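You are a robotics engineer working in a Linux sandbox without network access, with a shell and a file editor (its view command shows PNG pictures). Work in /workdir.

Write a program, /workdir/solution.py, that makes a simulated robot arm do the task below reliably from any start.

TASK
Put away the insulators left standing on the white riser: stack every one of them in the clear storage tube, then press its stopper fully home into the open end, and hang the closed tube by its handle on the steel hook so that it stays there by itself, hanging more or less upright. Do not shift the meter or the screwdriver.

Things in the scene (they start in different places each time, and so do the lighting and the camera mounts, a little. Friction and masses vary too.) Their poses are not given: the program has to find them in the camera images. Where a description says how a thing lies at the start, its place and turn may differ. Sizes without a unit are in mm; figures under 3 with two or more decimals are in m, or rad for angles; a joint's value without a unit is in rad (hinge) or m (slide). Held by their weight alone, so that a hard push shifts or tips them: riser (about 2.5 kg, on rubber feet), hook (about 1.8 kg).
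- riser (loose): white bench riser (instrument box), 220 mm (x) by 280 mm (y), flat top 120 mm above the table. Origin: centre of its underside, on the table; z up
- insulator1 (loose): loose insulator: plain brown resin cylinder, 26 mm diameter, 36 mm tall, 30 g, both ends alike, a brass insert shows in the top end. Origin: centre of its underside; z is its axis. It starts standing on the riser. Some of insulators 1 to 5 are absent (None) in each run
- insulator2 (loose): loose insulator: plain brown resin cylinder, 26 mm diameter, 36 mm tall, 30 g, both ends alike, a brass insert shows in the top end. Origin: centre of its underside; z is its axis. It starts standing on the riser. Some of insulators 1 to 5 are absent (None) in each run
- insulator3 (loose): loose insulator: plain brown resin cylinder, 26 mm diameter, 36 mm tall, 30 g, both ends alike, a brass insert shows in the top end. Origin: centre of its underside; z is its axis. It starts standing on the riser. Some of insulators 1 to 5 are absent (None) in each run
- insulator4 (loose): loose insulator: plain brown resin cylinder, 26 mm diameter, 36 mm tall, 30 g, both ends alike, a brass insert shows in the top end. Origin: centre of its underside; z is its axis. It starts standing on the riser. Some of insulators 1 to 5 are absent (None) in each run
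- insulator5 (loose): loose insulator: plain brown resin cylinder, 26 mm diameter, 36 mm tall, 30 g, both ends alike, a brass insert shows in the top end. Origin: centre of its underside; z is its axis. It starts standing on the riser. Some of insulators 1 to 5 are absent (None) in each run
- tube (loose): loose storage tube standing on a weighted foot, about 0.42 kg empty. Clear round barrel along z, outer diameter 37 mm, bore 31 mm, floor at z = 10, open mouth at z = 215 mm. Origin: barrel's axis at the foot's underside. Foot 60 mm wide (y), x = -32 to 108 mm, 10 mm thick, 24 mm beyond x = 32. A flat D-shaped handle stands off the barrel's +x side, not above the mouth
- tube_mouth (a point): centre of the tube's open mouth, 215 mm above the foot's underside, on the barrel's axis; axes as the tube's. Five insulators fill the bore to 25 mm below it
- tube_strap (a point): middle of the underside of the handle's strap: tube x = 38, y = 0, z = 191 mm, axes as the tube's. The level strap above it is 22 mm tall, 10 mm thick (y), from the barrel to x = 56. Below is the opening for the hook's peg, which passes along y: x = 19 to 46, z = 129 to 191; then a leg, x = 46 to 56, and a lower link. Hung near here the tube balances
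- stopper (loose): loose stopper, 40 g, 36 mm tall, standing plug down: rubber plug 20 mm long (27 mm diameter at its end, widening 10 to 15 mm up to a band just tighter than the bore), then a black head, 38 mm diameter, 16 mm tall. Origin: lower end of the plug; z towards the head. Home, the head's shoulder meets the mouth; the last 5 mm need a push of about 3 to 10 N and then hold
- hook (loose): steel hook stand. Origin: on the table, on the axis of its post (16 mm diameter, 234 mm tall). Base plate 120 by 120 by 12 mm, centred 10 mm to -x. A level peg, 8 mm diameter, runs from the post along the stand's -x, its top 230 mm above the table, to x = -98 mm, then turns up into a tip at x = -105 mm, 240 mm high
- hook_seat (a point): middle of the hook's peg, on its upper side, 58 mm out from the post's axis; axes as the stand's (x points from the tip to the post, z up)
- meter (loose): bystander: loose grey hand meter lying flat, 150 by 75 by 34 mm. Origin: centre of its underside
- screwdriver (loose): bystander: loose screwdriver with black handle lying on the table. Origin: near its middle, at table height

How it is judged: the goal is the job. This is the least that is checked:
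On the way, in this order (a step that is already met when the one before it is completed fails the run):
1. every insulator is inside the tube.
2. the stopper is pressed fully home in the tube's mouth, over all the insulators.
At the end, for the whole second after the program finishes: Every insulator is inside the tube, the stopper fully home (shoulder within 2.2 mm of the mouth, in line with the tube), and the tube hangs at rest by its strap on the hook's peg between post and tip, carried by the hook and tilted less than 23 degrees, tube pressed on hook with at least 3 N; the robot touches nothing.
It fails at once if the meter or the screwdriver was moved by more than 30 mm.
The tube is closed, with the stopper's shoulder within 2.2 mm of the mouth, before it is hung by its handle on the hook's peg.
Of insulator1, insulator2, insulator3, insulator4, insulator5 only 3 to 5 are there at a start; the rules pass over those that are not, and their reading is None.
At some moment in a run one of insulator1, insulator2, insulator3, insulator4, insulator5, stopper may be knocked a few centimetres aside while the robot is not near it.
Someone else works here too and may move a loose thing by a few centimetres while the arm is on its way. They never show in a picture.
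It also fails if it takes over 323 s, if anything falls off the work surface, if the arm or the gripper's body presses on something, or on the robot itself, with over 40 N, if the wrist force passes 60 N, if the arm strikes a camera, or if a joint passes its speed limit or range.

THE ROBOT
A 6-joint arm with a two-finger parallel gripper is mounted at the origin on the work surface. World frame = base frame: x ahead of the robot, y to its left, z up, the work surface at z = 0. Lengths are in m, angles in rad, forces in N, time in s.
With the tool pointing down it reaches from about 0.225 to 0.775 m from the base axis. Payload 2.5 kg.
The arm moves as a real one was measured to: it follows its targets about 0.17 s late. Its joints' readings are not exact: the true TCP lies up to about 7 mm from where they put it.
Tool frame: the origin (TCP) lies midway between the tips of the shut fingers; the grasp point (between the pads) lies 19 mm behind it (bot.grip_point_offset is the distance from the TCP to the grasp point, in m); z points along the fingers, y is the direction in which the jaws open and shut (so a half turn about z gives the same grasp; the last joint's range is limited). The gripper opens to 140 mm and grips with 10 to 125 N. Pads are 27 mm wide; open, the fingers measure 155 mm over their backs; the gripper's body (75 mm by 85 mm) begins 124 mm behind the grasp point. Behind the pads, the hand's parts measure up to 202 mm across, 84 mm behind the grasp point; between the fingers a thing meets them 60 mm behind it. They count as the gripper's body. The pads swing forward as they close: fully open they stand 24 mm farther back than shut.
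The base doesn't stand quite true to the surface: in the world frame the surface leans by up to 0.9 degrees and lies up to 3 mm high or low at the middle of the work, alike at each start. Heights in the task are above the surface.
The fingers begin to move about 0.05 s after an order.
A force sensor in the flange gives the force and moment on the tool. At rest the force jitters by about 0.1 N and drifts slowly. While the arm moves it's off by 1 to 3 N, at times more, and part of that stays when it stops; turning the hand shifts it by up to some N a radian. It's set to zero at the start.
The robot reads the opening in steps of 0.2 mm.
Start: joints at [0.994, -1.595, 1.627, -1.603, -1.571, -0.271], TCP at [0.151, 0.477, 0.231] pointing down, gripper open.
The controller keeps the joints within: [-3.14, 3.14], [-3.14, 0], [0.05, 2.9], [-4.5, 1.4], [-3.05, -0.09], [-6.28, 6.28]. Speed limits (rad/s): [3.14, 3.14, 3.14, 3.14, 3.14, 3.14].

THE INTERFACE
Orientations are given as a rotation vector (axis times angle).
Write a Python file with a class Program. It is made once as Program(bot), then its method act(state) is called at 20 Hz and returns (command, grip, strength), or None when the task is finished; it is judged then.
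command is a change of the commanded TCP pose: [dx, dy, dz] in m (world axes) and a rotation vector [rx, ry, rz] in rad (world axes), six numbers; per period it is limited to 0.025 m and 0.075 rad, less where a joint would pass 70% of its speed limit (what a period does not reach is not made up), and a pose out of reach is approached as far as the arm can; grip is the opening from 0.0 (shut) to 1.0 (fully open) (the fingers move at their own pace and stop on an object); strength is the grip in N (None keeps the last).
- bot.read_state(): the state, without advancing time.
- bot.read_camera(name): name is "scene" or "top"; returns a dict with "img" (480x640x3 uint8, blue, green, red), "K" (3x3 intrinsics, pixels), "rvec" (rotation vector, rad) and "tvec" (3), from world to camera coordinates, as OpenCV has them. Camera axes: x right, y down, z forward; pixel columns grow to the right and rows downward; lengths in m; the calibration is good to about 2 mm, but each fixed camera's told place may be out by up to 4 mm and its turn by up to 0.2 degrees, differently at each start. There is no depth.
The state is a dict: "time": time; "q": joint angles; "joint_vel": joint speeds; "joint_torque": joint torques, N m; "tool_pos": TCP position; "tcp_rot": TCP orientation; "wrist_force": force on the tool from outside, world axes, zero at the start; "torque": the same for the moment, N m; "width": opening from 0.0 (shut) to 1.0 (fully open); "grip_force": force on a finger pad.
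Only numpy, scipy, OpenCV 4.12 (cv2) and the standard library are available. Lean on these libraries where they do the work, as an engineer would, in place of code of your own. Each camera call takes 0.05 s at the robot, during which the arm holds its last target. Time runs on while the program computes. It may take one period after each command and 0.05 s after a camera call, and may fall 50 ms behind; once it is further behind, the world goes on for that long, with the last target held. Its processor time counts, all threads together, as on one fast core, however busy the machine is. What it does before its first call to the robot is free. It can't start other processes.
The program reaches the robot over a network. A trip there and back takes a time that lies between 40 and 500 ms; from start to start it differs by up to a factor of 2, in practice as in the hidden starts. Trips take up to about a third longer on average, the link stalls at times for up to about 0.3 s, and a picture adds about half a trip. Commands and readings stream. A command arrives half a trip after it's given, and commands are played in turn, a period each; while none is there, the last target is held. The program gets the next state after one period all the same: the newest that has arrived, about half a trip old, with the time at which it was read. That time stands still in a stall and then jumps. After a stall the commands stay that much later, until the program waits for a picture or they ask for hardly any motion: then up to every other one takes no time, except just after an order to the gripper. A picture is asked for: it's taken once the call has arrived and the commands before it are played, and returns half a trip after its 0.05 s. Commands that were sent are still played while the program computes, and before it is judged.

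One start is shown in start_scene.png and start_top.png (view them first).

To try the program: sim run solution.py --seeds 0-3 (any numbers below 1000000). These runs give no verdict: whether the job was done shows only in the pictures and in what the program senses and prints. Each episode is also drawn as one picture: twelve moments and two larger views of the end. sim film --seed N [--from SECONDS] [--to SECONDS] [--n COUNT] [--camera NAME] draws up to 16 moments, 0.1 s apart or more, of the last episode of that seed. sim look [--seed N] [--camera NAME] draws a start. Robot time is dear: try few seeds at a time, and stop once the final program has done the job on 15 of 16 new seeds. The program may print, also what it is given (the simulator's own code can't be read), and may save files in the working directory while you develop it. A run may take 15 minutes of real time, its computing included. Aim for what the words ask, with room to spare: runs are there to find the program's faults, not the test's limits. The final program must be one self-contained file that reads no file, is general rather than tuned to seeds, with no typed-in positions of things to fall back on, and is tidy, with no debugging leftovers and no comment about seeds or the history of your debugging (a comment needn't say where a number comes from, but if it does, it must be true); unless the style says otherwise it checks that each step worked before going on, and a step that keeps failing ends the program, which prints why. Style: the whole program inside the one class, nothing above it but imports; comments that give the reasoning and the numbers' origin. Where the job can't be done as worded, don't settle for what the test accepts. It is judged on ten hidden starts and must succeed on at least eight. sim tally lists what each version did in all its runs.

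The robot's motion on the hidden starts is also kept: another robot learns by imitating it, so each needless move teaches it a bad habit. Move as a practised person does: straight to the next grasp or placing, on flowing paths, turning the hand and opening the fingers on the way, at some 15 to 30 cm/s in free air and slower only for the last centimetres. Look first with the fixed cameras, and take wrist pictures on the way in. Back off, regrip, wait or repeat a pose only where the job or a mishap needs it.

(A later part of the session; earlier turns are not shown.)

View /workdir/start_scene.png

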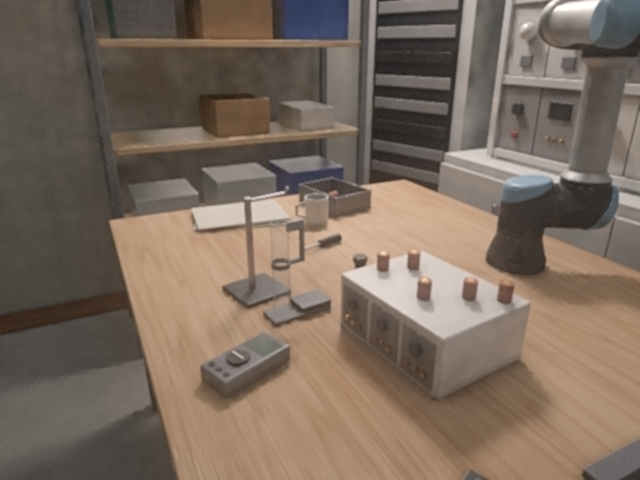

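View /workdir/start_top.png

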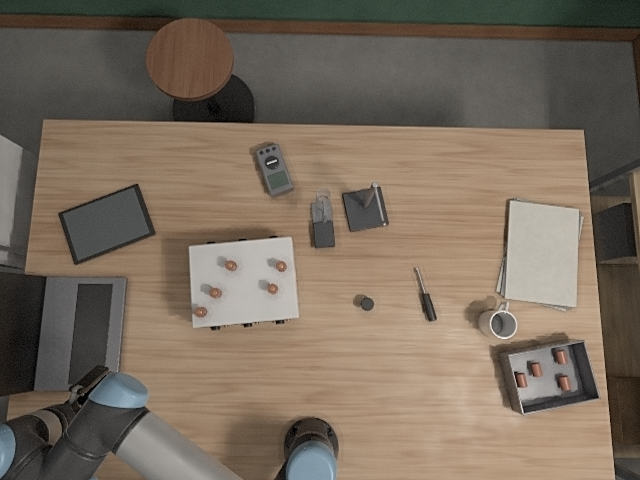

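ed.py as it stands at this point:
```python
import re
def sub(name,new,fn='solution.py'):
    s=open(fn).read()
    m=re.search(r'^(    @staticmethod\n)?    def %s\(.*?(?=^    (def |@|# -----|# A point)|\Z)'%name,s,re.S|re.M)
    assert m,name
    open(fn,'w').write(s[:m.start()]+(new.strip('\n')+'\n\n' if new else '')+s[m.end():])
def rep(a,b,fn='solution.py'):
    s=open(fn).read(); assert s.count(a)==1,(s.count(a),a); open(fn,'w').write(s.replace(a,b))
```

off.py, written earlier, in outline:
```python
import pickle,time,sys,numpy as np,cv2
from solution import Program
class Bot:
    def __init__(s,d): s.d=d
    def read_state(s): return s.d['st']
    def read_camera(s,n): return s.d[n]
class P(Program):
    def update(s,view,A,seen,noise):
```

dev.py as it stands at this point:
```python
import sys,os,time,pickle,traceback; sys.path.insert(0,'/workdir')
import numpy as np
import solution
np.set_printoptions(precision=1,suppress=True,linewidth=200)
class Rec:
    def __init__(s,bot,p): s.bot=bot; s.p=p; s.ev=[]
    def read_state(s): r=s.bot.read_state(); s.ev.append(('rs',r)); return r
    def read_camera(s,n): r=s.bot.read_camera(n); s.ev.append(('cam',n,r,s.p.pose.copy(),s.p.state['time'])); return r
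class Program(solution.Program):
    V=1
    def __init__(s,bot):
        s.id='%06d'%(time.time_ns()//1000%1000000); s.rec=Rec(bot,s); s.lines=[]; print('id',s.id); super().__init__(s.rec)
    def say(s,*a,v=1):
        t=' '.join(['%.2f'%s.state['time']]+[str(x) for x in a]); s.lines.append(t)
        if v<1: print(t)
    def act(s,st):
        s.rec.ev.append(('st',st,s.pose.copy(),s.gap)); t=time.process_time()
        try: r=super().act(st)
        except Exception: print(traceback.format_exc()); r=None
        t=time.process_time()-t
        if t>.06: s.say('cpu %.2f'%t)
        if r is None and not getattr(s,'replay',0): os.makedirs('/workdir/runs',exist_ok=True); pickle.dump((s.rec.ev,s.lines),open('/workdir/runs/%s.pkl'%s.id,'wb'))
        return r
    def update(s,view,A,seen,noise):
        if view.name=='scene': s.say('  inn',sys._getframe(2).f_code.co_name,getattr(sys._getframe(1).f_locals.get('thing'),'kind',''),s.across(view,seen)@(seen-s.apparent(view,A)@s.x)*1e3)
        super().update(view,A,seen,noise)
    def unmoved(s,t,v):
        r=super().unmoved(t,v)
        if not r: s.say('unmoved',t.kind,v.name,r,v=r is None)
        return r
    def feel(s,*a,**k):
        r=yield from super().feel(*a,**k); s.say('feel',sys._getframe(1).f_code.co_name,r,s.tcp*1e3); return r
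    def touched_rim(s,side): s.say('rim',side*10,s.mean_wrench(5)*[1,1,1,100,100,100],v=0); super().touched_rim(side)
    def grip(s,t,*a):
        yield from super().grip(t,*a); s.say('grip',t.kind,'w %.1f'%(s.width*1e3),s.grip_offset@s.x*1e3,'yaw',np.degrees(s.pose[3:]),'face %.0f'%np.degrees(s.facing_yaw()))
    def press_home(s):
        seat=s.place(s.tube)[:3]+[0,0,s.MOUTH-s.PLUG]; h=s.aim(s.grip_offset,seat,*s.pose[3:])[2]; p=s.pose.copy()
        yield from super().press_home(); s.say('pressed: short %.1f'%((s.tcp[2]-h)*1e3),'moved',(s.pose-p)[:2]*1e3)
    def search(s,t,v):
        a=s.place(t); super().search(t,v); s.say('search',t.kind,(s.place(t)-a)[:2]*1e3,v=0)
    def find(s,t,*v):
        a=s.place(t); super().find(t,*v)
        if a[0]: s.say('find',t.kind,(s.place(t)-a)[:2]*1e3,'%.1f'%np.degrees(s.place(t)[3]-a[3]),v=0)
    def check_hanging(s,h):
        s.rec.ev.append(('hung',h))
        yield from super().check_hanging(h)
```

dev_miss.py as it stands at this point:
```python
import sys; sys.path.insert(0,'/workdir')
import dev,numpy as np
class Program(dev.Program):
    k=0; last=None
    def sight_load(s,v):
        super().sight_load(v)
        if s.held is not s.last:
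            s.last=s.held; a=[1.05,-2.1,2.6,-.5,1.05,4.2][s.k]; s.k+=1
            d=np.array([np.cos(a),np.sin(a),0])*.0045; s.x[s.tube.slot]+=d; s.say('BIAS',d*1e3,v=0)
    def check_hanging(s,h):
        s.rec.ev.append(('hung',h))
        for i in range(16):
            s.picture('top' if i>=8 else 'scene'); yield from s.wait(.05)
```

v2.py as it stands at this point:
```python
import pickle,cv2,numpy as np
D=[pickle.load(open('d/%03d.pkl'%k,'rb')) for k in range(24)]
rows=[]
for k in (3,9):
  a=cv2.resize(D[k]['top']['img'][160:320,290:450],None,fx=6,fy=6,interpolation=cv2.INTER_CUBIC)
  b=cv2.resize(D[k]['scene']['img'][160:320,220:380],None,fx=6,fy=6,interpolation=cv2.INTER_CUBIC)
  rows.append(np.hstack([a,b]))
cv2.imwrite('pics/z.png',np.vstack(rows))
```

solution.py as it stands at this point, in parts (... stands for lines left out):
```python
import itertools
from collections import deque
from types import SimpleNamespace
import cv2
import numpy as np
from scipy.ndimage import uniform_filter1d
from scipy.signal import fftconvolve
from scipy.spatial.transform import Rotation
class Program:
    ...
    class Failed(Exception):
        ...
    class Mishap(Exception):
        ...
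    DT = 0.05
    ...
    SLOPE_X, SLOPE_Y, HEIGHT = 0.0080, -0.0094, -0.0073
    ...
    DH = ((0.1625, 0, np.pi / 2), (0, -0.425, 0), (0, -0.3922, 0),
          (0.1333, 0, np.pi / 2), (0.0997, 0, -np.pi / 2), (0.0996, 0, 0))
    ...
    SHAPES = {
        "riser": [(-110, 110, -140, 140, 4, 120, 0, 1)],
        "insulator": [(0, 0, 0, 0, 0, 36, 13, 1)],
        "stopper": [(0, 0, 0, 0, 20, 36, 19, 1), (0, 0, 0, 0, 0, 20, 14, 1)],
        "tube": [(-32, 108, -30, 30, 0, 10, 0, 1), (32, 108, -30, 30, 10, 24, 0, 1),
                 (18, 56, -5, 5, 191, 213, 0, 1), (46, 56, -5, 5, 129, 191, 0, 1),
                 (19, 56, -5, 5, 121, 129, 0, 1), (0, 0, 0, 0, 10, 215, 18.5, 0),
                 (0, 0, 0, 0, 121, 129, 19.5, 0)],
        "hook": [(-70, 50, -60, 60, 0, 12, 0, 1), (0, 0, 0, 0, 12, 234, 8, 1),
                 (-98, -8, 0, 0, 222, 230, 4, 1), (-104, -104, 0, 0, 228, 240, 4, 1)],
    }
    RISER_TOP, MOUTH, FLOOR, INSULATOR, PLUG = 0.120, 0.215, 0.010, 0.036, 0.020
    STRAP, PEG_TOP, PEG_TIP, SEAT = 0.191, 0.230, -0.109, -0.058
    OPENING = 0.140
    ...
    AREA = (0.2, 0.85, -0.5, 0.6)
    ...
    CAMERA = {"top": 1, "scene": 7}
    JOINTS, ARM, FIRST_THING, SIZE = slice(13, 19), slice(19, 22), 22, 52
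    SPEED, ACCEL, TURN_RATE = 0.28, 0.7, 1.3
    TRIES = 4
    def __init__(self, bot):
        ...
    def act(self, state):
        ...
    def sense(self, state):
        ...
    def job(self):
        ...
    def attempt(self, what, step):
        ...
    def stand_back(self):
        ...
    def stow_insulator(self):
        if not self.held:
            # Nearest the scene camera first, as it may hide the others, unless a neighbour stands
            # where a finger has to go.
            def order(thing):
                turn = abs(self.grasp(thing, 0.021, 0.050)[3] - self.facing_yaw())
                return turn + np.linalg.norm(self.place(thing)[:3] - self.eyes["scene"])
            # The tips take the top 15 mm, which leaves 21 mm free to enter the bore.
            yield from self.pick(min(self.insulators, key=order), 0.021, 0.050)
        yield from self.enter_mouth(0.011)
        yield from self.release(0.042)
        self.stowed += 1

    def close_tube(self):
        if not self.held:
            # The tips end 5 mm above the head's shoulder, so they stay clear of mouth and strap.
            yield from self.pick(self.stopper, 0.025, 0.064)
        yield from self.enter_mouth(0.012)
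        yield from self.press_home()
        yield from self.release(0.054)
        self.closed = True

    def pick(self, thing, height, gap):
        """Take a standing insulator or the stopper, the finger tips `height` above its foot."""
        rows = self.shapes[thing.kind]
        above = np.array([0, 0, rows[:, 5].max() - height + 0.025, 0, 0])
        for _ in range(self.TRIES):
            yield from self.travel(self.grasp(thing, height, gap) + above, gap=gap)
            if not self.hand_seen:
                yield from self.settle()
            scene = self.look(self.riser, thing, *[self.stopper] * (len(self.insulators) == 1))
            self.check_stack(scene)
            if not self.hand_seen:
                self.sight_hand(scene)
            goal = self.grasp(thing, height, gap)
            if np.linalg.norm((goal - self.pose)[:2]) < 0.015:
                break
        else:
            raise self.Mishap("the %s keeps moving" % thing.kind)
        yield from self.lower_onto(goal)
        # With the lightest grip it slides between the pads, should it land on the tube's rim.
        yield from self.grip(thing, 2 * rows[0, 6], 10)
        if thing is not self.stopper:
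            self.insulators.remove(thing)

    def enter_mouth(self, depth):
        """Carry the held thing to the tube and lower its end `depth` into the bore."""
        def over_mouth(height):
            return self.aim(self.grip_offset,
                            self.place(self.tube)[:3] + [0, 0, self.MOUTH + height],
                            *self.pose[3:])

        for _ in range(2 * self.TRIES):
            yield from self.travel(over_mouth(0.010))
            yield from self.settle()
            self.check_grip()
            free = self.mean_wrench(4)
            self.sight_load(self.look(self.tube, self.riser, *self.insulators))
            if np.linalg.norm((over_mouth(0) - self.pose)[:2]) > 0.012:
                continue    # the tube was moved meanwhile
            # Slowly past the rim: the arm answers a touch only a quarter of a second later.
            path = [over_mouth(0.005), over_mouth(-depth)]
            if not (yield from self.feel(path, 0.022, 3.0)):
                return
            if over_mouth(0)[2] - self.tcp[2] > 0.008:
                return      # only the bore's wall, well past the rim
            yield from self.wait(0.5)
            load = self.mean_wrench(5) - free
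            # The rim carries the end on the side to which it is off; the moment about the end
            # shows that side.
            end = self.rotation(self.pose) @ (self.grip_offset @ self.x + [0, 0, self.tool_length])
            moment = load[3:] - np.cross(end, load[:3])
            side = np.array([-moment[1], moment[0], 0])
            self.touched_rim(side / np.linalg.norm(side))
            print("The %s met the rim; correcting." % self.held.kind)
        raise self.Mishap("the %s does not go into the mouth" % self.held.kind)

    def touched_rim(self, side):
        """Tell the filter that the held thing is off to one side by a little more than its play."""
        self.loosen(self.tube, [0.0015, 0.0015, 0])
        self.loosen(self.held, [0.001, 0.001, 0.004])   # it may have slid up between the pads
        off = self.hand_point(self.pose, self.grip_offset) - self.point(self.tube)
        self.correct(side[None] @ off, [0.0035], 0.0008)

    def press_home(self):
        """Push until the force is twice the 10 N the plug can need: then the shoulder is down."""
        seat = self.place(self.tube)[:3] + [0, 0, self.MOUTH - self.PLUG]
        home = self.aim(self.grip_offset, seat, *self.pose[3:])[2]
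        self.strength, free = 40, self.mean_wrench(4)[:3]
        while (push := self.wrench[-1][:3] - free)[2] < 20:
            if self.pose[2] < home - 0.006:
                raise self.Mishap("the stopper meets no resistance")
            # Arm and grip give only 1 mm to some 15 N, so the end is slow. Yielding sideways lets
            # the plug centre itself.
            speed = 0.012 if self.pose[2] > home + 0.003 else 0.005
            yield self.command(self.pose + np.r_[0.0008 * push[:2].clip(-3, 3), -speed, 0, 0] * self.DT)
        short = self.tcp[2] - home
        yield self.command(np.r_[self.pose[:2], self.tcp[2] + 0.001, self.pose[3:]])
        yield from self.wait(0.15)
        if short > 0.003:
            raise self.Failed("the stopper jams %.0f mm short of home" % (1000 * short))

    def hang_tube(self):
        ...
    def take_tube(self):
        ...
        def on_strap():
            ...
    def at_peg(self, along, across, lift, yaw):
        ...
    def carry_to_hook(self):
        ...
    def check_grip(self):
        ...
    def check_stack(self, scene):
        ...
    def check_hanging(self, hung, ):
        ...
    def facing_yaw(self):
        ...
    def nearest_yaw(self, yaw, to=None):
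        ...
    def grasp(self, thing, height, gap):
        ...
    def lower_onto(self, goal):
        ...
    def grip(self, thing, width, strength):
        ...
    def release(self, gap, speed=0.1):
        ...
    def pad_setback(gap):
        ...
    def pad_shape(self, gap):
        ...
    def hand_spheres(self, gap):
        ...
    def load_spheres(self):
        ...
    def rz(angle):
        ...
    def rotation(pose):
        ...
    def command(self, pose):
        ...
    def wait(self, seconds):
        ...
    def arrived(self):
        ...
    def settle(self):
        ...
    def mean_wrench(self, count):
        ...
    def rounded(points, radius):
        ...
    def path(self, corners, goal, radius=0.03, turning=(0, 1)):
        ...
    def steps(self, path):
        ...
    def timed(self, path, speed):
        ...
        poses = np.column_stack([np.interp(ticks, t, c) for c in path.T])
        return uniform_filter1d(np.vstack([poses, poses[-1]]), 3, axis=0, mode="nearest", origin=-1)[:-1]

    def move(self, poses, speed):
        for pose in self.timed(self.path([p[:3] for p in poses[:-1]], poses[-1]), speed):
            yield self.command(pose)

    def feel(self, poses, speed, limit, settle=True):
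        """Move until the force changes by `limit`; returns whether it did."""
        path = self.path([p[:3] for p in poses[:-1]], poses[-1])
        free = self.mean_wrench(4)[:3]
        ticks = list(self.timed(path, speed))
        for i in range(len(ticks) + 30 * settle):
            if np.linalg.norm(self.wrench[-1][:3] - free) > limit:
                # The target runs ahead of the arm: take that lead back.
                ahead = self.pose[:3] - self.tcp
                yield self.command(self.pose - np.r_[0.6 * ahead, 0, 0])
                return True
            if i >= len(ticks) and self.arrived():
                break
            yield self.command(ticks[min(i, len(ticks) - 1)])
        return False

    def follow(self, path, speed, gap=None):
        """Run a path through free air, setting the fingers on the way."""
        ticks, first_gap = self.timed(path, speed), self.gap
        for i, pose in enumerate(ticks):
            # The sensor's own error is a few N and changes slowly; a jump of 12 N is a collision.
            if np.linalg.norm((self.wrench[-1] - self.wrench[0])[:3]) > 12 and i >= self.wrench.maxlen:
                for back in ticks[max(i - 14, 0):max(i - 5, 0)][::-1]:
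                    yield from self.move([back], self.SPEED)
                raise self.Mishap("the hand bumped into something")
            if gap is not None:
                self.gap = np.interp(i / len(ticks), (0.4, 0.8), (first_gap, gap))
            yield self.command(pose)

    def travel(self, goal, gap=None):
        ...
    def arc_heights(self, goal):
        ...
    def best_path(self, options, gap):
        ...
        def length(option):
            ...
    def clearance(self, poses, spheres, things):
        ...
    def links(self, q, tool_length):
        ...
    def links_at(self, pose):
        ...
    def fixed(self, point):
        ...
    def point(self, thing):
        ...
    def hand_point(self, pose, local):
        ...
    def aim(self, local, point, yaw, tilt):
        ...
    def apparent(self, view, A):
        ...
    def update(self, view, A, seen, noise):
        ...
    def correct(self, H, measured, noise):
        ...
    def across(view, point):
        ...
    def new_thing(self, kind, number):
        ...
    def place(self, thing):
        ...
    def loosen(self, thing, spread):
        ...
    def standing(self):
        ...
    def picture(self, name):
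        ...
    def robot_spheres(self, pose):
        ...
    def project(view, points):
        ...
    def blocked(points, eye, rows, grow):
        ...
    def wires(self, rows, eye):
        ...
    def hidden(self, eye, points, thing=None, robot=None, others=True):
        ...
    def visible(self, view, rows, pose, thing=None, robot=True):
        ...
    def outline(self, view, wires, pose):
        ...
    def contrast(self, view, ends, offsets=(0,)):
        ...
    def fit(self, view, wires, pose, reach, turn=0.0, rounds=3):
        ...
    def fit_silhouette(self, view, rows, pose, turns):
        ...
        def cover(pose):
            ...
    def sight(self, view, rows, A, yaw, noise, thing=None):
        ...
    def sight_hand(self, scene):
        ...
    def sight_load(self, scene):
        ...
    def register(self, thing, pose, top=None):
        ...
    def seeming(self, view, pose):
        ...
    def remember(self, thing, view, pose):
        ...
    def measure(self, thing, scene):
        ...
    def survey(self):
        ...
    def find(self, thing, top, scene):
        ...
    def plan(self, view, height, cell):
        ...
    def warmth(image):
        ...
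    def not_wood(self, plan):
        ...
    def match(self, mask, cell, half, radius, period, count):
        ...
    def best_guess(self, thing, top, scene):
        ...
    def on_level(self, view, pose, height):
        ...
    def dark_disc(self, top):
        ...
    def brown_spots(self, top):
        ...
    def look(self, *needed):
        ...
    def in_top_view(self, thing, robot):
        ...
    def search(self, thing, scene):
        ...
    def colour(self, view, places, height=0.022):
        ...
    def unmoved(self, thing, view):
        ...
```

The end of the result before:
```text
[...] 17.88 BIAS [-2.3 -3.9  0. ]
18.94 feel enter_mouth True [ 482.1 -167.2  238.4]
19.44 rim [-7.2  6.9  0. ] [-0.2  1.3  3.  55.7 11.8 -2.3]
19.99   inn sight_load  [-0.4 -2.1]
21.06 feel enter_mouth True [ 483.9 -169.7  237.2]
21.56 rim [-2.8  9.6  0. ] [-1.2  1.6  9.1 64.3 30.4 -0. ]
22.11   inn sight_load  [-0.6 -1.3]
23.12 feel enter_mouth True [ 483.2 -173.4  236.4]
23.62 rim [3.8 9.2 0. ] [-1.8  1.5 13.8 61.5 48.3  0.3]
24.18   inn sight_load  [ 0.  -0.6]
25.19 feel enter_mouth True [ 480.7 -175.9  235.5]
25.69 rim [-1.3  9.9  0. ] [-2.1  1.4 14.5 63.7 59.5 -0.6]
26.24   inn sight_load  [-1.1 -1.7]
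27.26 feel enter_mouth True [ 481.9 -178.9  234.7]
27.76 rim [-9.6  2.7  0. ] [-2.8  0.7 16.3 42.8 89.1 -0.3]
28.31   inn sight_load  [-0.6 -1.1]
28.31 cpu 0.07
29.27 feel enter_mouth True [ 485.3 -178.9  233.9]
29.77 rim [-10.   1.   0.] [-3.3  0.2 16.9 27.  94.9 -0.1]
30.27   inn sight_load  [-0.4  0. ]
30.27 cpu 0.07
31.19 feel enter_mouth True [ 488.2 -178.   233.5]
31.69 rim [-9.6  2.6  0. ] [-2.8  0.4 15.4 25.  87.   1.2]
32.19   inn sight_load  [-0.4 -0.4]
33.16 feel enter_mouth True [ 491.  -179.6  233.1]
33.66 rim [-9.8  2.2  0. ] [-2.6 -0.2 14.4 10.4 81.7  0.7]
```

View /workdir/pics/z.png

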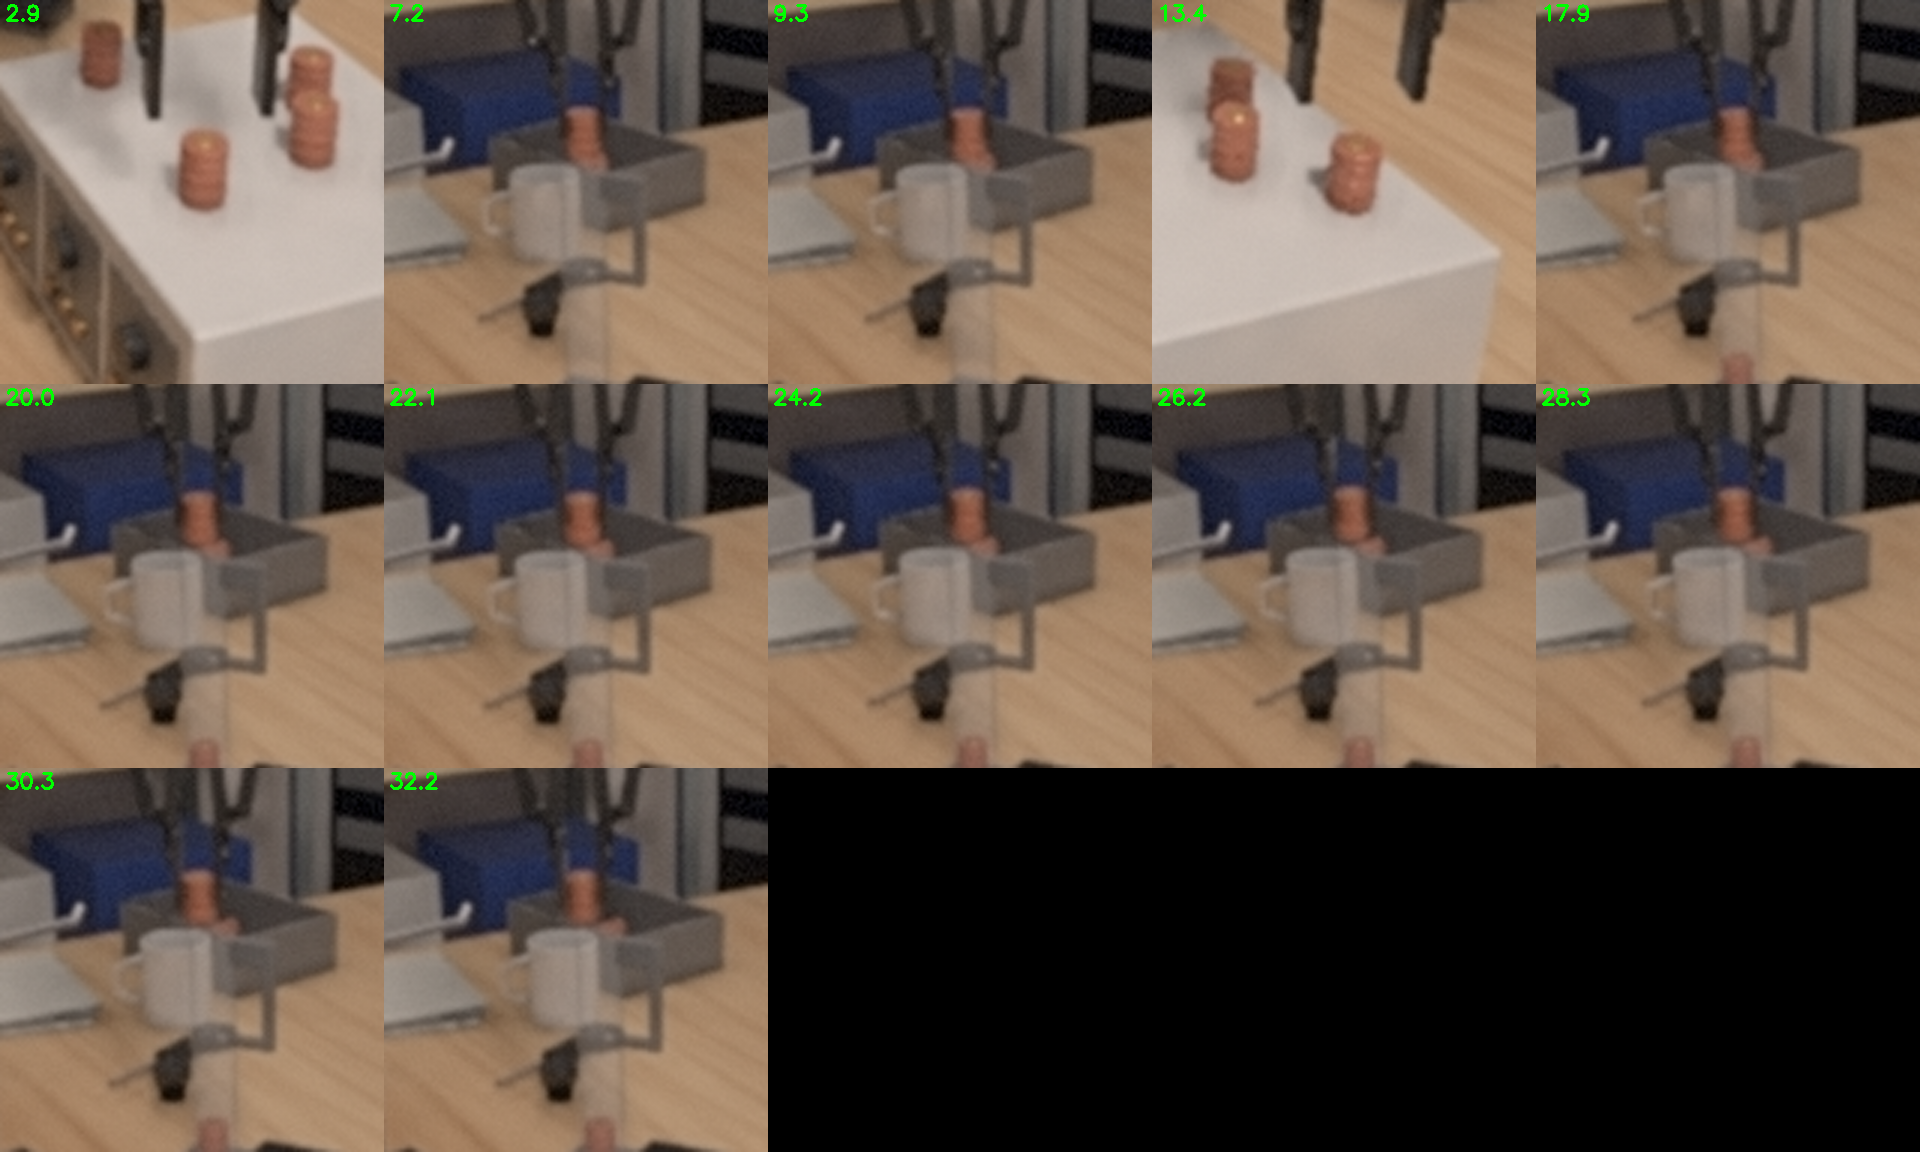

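```bash
cd /workdir; cat > e7.py <<'E'
from ed import *
sub('enter_mouth','''
    def enter_mouth(self, depth):
        """Carry the held thing to the tube and lower its end `depth` into the bore."""
        for _ in range(self.TRIES):
            yield from self.travel(self.over_mouth(0.009))
            yield from self.settle()
            self.check_grip()
            self.sight_load(self.look(self.tube, self.riser, *self.insulators))
            if np.linalg.norm((self.over_mouth(0) - self.pose)[:2]) < 0.012:
                break
        else:
            raise self.Mishap("the tube keeps moving")

        # Should it land on the rim, it is tried again in steps of 3 mm, a little more than its
        # play, along the direction the filter is least sure of.
        off = self.off_mouth(self.pose)[:2]
        doubt = np.r_[np.linalg.eigh(off @ self.P @ off.T)[1][:, 1], 0]
        step, untried = 0, [-3, -2, -1, 1, 2, 3]
        while (push := (yield from self.pass_rim(0.003 * step * doubt, depth))) is not None:
            print("The %s met the rim." % self.held.kind)
            # Caught by one edge, it cocks in the pads, and the rim pushes it towards the bore.
            hint = step + 1.2 * np.sign(push @ doubt)
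            yield from self.move([np.r_[self.pose[:2], self.over_mouth(0.006)[2:]]], 0.05)
            if not untried:
                self.loosen(self.held, [0.002, 0.002, 0])
                raise self.Mishap("the %s does not go into the mouth" % self.held.kind)
            step = min(untried, key=lambda other: abs(other - hint) + 0.6 * abs(other))
            untried.remove(step)
        if step:
            self.loosen(self.tube, 0.002 * doubt)
            self.loosen(self.held, 0.002 * doubt)
            self.correct(self.off_mouth(self.pose)[:2], [0, 0], 0.001)

    def over_mouth(self, height):
        """The hand pose that has the held thing's lower end a height above the mouth."""
        end = self.place(self.tube)[:3] + [0, 0, self.MOUTH + height]
        return self.aim(self.grip_offset, end, *self.pose[3:])

    def off_mouth(self, pose):
        """The held thing's lower end as seen from the mouth, with the hand at a pose."""
        mouth = self.point(self.tube) + self.fixed([0, 0, self.MOUTH])
        return self.hand_point(pose, self.grip_offset) - mouth
''')
sub('touched_rim','''
    def pass_rim(self, shift, depth):
        """Lower the held thing into the bore; returns the rim's push if that stops it."""
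        lined_up, rim, inside = (self.over_mouth(height) + np.r_[shift, 0, 0] for height in (0.005, 0, -depth))
        free, path = self.mean_wrench(4)[:3], [lined_up, inside]
        for _ in range(2):
            # Slowly, as the arm answers a touch only a quarter of a second later.
            if not (yield from self.feel(path, 0.018, 3.0, free)):
                return None
            yield from self.wait(0.4)
            push, path = self.mean_wrench(3)[:3] - free, [inside]
            if push[2] > 2.0:
                break       # otherwise it only grazed the rim and slid in
        if rim[2] - self.tcp[2] > 0.007:
            return None     # well past the rim: that was the bore's wall
        # It may have slid up between the pads, but its end is now level with the mouth.
        self.loosen(self.held, [0, 0, 0.003])
        self.correct(self.off_mouth(np.r_[self.tcp, self.pose[3:]])[2:], [0], 0.001)
        return push
''')
rep("def feel(self, poses, speed, limit, settle=True):","def feel(self, poses, speed, limit, free=None, settle=True):")
rep("        free = self.mean_wrench(4)[:3]\n        ticks","        free = self.mean_wrench(4)[:3] if free is None else free\n        ticks")
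rep("""                for back in ticks[max(i - 14, 0):max(i - 5, 0)][::-1]:
                    yield from self.move([back], self.SPEED)
""","""                yield from self.move([ticks[i - self.wrench.maxlen]], self.SPEED)
""")
rep("self.enter_mouth(0.011)","self.enter_mouth(0.009)")
rep("2 * rows[0, 6], 10)","2 * rows[0, 6], 14)")
rep("With the lightest grip it slides","With so light a grip it slides")
rep("""        seat = self.place(self.tube)[:3] + [0, 0, self.MOUTH - self.PLUG]
        home = self.aim(self.grip_offset, seat, *self.pose[3:])[2]
""","""        home = self.over_mouth(-self.PLUG)[2]
""")
rep("""    def touched_rim(s,side): s.say('rim',side*10,s.mean_wrench(5)*[1,1,1,100,100,100],v=0); super().touched_rim(side)
""","""    def pass_rim(s,shift,d):
        o=s.off_mouth(s.pose)[:2]; sd=np.sqrt(np.linalg.eigvalsh(o@s.P@o.T))*1e3
        r=yield from super().pass_rim(shift,d); s.say('rim',s.held.kind,'shift',shift[:2]*1e3,'sd',sd,'push',r,v=r is None and not shift.any()); return r
""","dev.py")
rep("""s.last=s.held; a=[1.05,-2.1,2.6,-.5,1.05,4.2][s.k]; s.k+=1
            d=np.array([np.cos(a),np.sin(a),0])*.0045; s.x[s.tube.slot]+=d;""","""s.last=s.held; a=s.pose[3]+np.pi*s.k; s.k+=1
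            d=np.array([np.cos(a),np.sin(a),0])*[.004,.0045,.0065,.0035,.005,.004][s.k-1 if s.held is not s.stopper else 5]; s.grip_offset[:,0]-=s.rotation(s.pose).T@d;""","dev_miss.py")
E
python3 e7.py; time sim run dev_miss.py --seeds 1-2
```

```text
seed 1: ran (66.45 s, 0.98 s of it while the program computed)
  peaks (forces smoothed over 0.04 s; joint_speed as a share of its limit): {'wrist_N': 27.88, 'joint_speed': 0.25}
  printed:
    id 396399
    6.92 BIAS [1.3 3.8 0. ]
    8.49 rim insulator shift [0. 0.] sd [0.8 1.5] push [-2.5 -1.1 14.4]
    The insulator met the rim.
    9.69 rim insulator shift [-0.9 -2.9] sd [0.8 1.5] push [ 1.3  0.8 -7.5]
    The insulator met the rim.
    11.24 rim insulator shift [0.9 2.9] sd [0.8 1.5] push [-3.7 -0.2 17.2]
    The insulator met the rim.
    12.44 rim insulator shift [-1.9 -5.7] sd [0.8 1.5] push [ 2.2  0.1 -9.3]
    The insulator met the rim.
    14.24 rim insulator shift [-2.8 -8.6] sd [0.8 1.5] push [-1.3  3.6 14.5]
    The insulator met the rim.
    15.44 rim insulator shift [1.9 5.7] sd [0.8 1.5] push [ 0.6 -2.3 -7.3]
    The insulator met the rim.
    17.49 rim insulator shift [2.8 8.6] sd [0.8 1.5] push [-2.9 -0.9 14.1]
    The insulator met the rim.
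    Mishap in stowing an insulator: the insulator does not go into the mouth
    19.99 find hook [ 559.8 -319.6] -0.3
    19.99 find tube [ 664.8 -114.8] 0.3
    19.99 find stopper [ 523.8 -130.9] 0.0
    24.25 rim insulator shift [0. 0.] sd [0.7 2.2] push [-3.5  0.8 14.5]
    The insulator met the rim.
    25.45 rim insulator shift [-1.  -2.8] sd [0.7 2.2] push [ 1.8 -0.6 -7.4]
    The insulator met the rim.
    26.95 rim insulator shift [1.  2.8] sd [0.7 2.2] push [-3.6 -0.3 15.2]
    The insulator met the rim.
    28.15 rim insulator shift [-2.  -5.7] sd [0.7 2.2] push [ 2.3  0.7 -7.3]
    The insulator met the rim.
    29.95 rim insulator shift [-2.9 -8.5] sd [0.7 2.2] push [-1.   3.2 13.8]
    The insulator met the rim.
    31.15 rim insulator shift [2.  5.7] sd [0.7 2.2] push [ 0.9 -1.8 -7.3]
    The insulator met the rim.
    33.25 rim insulator shift [2.9 8.5] sd [0.7 2.2] push [-4.1 -1.1 18. ]
    The insulator met the rim.
    Mishap in stowing an insulator: the insulator does not go into the mouth
    35.75 find hook [ 559.7 -319.6] -0.0
    35.75 find tube [ 664.6 -114.4] -0.0
    35.75 find stopper [ 523.5 -131. ] 0.0
    40.02 rim insulator shift [0. 0.] sd [0.7 2.6] push [-3.9  0.1 15.9]
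    The insulator met the rim.
    41.23 rim insulator shift [-1.  -2.8] sd [0.7 2.6] push [ 2.2 -0.5 -8.3]
    The insulator met the rim.
    42.73 rim insulator shift [1.  2.8] sd [0.7 2.6] push [-3.6 -0.  14.6]
    The insulator met the rim.
    43.92 rim insulator shift [-2.  -5.7] sd [0.7 2.6] push [ 2.4  0.2 -7.7]
    The insulator met the rim.
    45.73 rim insulator shift [-3.  -8.5] sd [0.7 2.6] push [-1.3  2.9 14.2]
    The insulator met the rim.
    46.92 rim insulator shift [2.  5.7] sd [0.7 2.6] push [ 0.4 -1.9 -6.9]
    The insulator met the rim.
    49.02 rim insulator shift [3.  8.5] sd [0.7 2.6] push [-3.6 -0.8 18. ]
    The insulator met the rim.
    Mishap in stowing an insulator: the insulator does not go into the mouth
    51.52 find hook [ 559.6 -319.5] 0.0
    51.52 find tube [ 664.7 -114.5] -0.6
    51.52 find stopper [ 523.4 -130.8] 0.0
    55.74 rim insulator shift [0. 0.] sd [0.6 2.8] push [-3.6  0.7 15.8]
    The insulator met the rim.
    56.94 rim insulator shift [-1.  -2.8] sd [0.6 2.8] push [ 1.9 -0.4 -8.4]
    The insulator met the rim.
    58.44 rim insulator shift [1.  2.8] sd [0.6 2.8] push [-3.7 -0.1 15.1]
    The insulator met the rim.
    59.64 rim insulator shift [-2.  -5.7] sd [0.6 2.8] push [ 2.1  0.2 -7.8]
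    The insulator met the rim.
    61.44 rim insulator shift [-3.  -8.5] sd [0.6 2.8] push [-1.2  2.9 14.5]
    The insulator met the rim.
    62.64 rim insulator shift [2.  5.7] sd [0.6 2.8] push [ 0.9 -1.9 -7. ]
    The insulator met the rim.
    64.74 rim insulator shift [3.  8.5] sd [0.6 2.8] push [-4.  -0.9 18.5]
    The insulator met the rim.
    Stopped: stowing an insulator keeps failing: the insulator does not go into the mouth
seed 2: ran (117.55 s, 0.65 s of it while the program computed)
  peaks (forces smoothed over 0.04 s; joint_speed as a share of its limit): {'wrist_N': 34.25, 'joint_speed': 0.4}; upsets: ['stopper knocked at 51.6 s']
  printed:
    id 103475
    7.31 BIAS [1.9 3.5 0. ]
    16.59 BIAS [-2.1 -4.   0. ]
    18.11 rim insulator shift [0. 0.] sd [0.8 1.8] push [-0.5  3.  10.6]
    The insulator met the rim.
    19.31 rim insulator shift [1.4 2.7] sd [0.8 1.8] push [-0.1 -1.2 -5.2]
    The insulator met the rim.
    20.86 rim insulator shift [-1.4 -2.7] sd [0.8 1.8] push [-2.1  2.8 20.2]
    The insulator met the rim.
    22.06 rim insulator shift [2.7 5.3] sd [0.8 1.8] push [  1.2  -2.2 -10.7]
    The insulator met the rim.
    23.56 rim insulator shift [-2.7 -5.3] sd [0.8 1.8] push [-2.8  2.5 19.4]
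    The insulator met the rim.
    24.76 rim insulator shift [-4.1 -8. ] sd [0.8 1.8] push [  1.9  -1.6 -10. ]
    The insulator met the rim.
    26.61 rim insulator shift [4.1 8. ] sd [0.8 1.8] push None
    33.47 BIAS [3.  5.8 0. ]
    35.04 rim insulator shift [0. 0.] sd [0.8 1.6] push [-2.1 -0.5 16.1]
    The insulator met the rim.
    36.24 rim insulator shift [-1.2 -2.8] sd [0.8 1.6] push [ 1.3  0.9 -7.8]
    The insulator met the rim.
    37.79 rim insulator shift [1.2 2.8] sd [0.8 1.6] push [-3.6  1.6 21.3]
    The insulator met the rim.
    38.99 rim insulator shift [2.3 5.5] sd [0.8 1.6] push [  2.1  -0.9 -11.2]
    The insulator met the rim.
    40.69 rim insulator shift [-2.3 -5.5] sd [0.8 1.6] push [-1.3 -0.5 10.7]
    The insulator met the rim.
    41.89 rim insulator shift [-3.5 -8.3] sd [0.8 1.6] push [ 0.6  0.4 -5.1]
    The insulator met the rim.
    43.79 rim insulator shift [3.5 8.3] sd [0.8 1.6] push [-3.5  2.2 22.7]
    The insulator met the rim.
    Mishap in stowing an insulator: the insulator does not go into the mouth
    45.69 find hook [ 677.6 -200.6] -0.1
    45.69 find tube [ 484.6 -167. ] 1.2
    45.69 find stopper [ 448.3 -323.1] 0.0
    49.58 rim insulator shift [0. 0.] sd [0.7 2.3] push [-2.4  0.8 10.4]
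    The insulator met the rim.
    50.78 rim insulator shift [-1.4 -2.7] sd [0.7 2.3] push [ 0.9 -0.1 -4.7]
    The insulator met the rim.
    52.28 rim insulator shift [1.4 2.7] sd [0.7 2.3] push [-2.4  0.9 15.9]
    The insulator met the rim.
    53.48 rim insulator shift [-2.7 -5.3] sd [0.7 2.3] push [ 0.8 -0.6 -8.1]
    The insulator met the rim.
    55.13 rim insulator shift [-4.1 -8. ] sd [0.7 2.3] push None
    61.55 BIAS [-1.6 -3.1  0. ]
    63.07 rim insulator shift [0. 0.] sd [0.8 1.7] push [0.  3.  9.9]
    The insulator met the rim.
    64.27 rim insulator shift [1.1 2.8] sd [0.8 1.7] push [ 0.3 -2.  -4.5]
    The insulator met the rim.
    65.77 rim insulator shift [-1.1 -2.8] sd [0.8 1.7] push [-2.2  2.7 17.2]
    The insulator met the rim.
    66.97 rim insulator shift [2.3 5.6] sd [0.8 1.7] push [ 1.1 -1.7 -8.7]
    The insulator met the rim.
    68.47 rim insulator shift [-2.3 -5.6] sd [0.8 1.7] push [-2.6  2.2 18.6]
    The insulator met the rim.
    69.67 rim insulator shift [-3.4 -8.3] sd [0.8 1.8] push [  1.4  -1.7 -10. ]
    The insulator met the rim.
    71.47 rim insulator shift [3.4 8.3] sd [0.8 1.8] push None
    73.52 unmoved stopper scene False
    73.52 unmoved stopper top False
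    73.52 find stopper [-35.   42.5] 0.0
    77.49 BIAS [2.3 4.4 0. ]
    79.01 rim insulator shift [0. 0.] sd [0.8 1.6] push [-0.7 -1.5 11.2]
    The insulator met the rim.
    80.21 rim insulator shift [-1.  -2.8] sd [0.8 1.6] push [ 0.1  1.2 -5.1]
    The insulator met the rim.
    81.76 rim insulator shift [1.  2.8] sd [0.8 1.6] push [-2.6  0.7 17.4]
    The insulator met the rim.
    82.96 rim insulator shift [-2.1 -5.6] sd [0.8 1.6] push [ 1.3 -0.3 -8.7]
    The insulator met the rim.
    84.61 rim insulator shift [-3.1 -8.4] sd [0.8 1.6] push None
    89.88 BIAS [-1.8 -3.6  0. ]
    91.39 rim stopper shift [0. 0.] sd [0.8 1.9] push [-1.2  2.9 15.8]
    The stopper met the rim.
    92.59 rim stopper shift [1.1 2.8] sd [0.8 1.9] push [ 0.3 -2.  -8.8]
    The stopper met the rim.
    94.09 rim stopper shift [-1.1 -2.8] sd [0.8 1.9] push [-2.4  2.7 20. ]
    The stopper met the rim.
    95.29 rim stopper shift [2.2 5.6] sd [0.8 1.9] push [  1.2  -1.8 -10.9]
    The stopper met the rim.
    96.79 rim stopper shift [-2.2 -5.6] sd [0.8 1.9] push [-3.2  1.9 20.2]
    The stopper met the rim.
    97.99 rim stopper shift [-3.3 -8.4] sd [0.8 1.9] push [  1.8  -1.7 -11.4]
    The stopper met the rim.
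    99.89 rim stopper shift [3.3 8.4] sd [0.8 1.9] push None
    Done: 5 insulators stowed, the tube closed and hung.
seed 1 drawn, picture: /workdir/pics/film_30_1.png
seed 2 drawn, picture: /workdir/pics/film_30_2.png
2 run

real	4m59.428s
user	0m0.089s
sys	0m0.013s
```

```bash
cd /workdir; cat > e8.py <<'E'
from ed import *
rep("""        step, untried = 0, [-3, -2, -1, 1, 2, 3]
        while (push := (yield from self.pass_rim(0.003 * step * doubt, depth))) is not None:""","""        free, step, untried = self.mean_wrench(3)[:3], 0, [-3, -2, -1, 1, 2, 3]
        while (push := (yield from self.pass_rim(0.003 * step * doubt, depth, free))) is not None:""")
rep("""self.over_mouth(0.006)[2:]]], 0.05)
""","""self.over_mouth(0.006)[2:]]], 0.05)
            yield from self.settle()
""")
rep("def pass_rim(self, shift, depth):","def pass_rim(self, shift, depth, free):")
rep("free, path = self.mean_wrench(4)[:3], [lined_up, inside]","path = [lined_up, inside]")
rep("def pass_rim(s,shift,d):","def pass_rim(s,shift,*d):","dev.py")
rep("pass_rim(shift,d)","pass_rim(shift,*d)","dev.py")
E
python3 e8.py; cat > sw.py <<'E'
from off import *
ev,lines=pickle.load(open('runs/%s.pkl'%sys.argv[1],'rb')); p=P(Bot({'st':ev[0][1]})); k=[i for i,e in enumerate(ev) if e[0]=='hung'][0]; h=ev[k][1]; ims=[]; ref={}
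for e in ev[k:]:
    if e[0]=='cam':
        p.bot.d[e[1]]=e[2]; v=p.picture(e[1]); im=overlay(p,v,[],h[:3]+[0,0,.1],70,384); r=ref.get(e[1],im); ref[e[1]]=im
        ims.append(np.vstack([im,(128+4*(im.astype(int)-r)).clip(0,255).astype(np.uint8)]))
        c=p.project(v,(h[:3]+p.rz(h[3])@[.04,0,.012])[None])[0]; g=cv2.getRectSubPix(cv2.cvtColor(v.image,cv2.COLOR_BGR2GRAY),(30,22),tuple(map(float,c)))
        g0=ref.setdefault(e[1]+'g',g); print(e[1],round(e[4],2),cv2.findTransformECC(g0,g,np.eye(2,3,dtype=np.float32),cv2.MOTION_TRANSLATION)[1][:,2]*10)
cv2.imwrite('pics/z.png',np.vstack([np.hstack(ims[0:5]),np.hstack(ims[8:13])]))
print('\n'.join(lines[-14:]))
E
python3 sw.py 103475
```

View /workdir/pics/z.png

```text
scene 111.88 [-0.  0.]
scene 112.14 [-9.8 -2.1]
scene 112.41 [-2.2  2.8]
scene 112.67 [2.7 1. ]
scene 112.94 [-11.9  -0.8]
scene 113.21 [-1.7  0.8]
scene 113.47 [3.3 1.7]
scene 113.74 [-10.8  -0.6]
top 114.02 [0. 0.]
top 114.28 [-2.4 -0.1]
top 114.54 [0.6 0.1]
top 114.81 [ 0.4 -0.2]
top 115.08 [-2.3  0.2]
top 115.34 [0.2 0.8]
top 115.61 [ 0.3 -0.2]
top 115.88 [-1.3  0.2]
94.89 feel pass_rim True [ 480.7 -174.4  243.6]
95.29 rim stopper shift [2.2 5.6] sd [0.8 1.9] push [  1.2  -1.8 -10.9]
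96.39 feel pass_rim True [ 479.8 -177.4  240.8]
96.79 rim stopper shift [-2.2 -5.6] sd [0.8 1.9] push [-3.2  1.9 20.2]
97.14 feel pass_rim True [ 479.5 -177.3  242.3]
97.59 feel pass_rim True [ 479.6 -177.3  243.6]
97.99 rim stopper shift [-3.3 -8.4] sd [0.8 1.9] push [  1.8  -1.7 -11.4]
99.89 feel pass_rim False [ 484.9 -163.7  233.1]
99.89 rim stopper shift [3.3 8.4] sd [0.8 1.9] push None
102.04 pressed: short -2.1 moved [-0.7  0.5]
105.06 feel lower_onto False [ 459.9 -129.9  200.9]
105.61 grip tube w 8.0 [-42.6   0.  196.9] yaw [126.1   0. ] face 63
108.88 feel hang_tube False [ 616.3 -201.2  252.6]
109.92 feel hang_tube True [ 618.8 -200.7  238.3]
```

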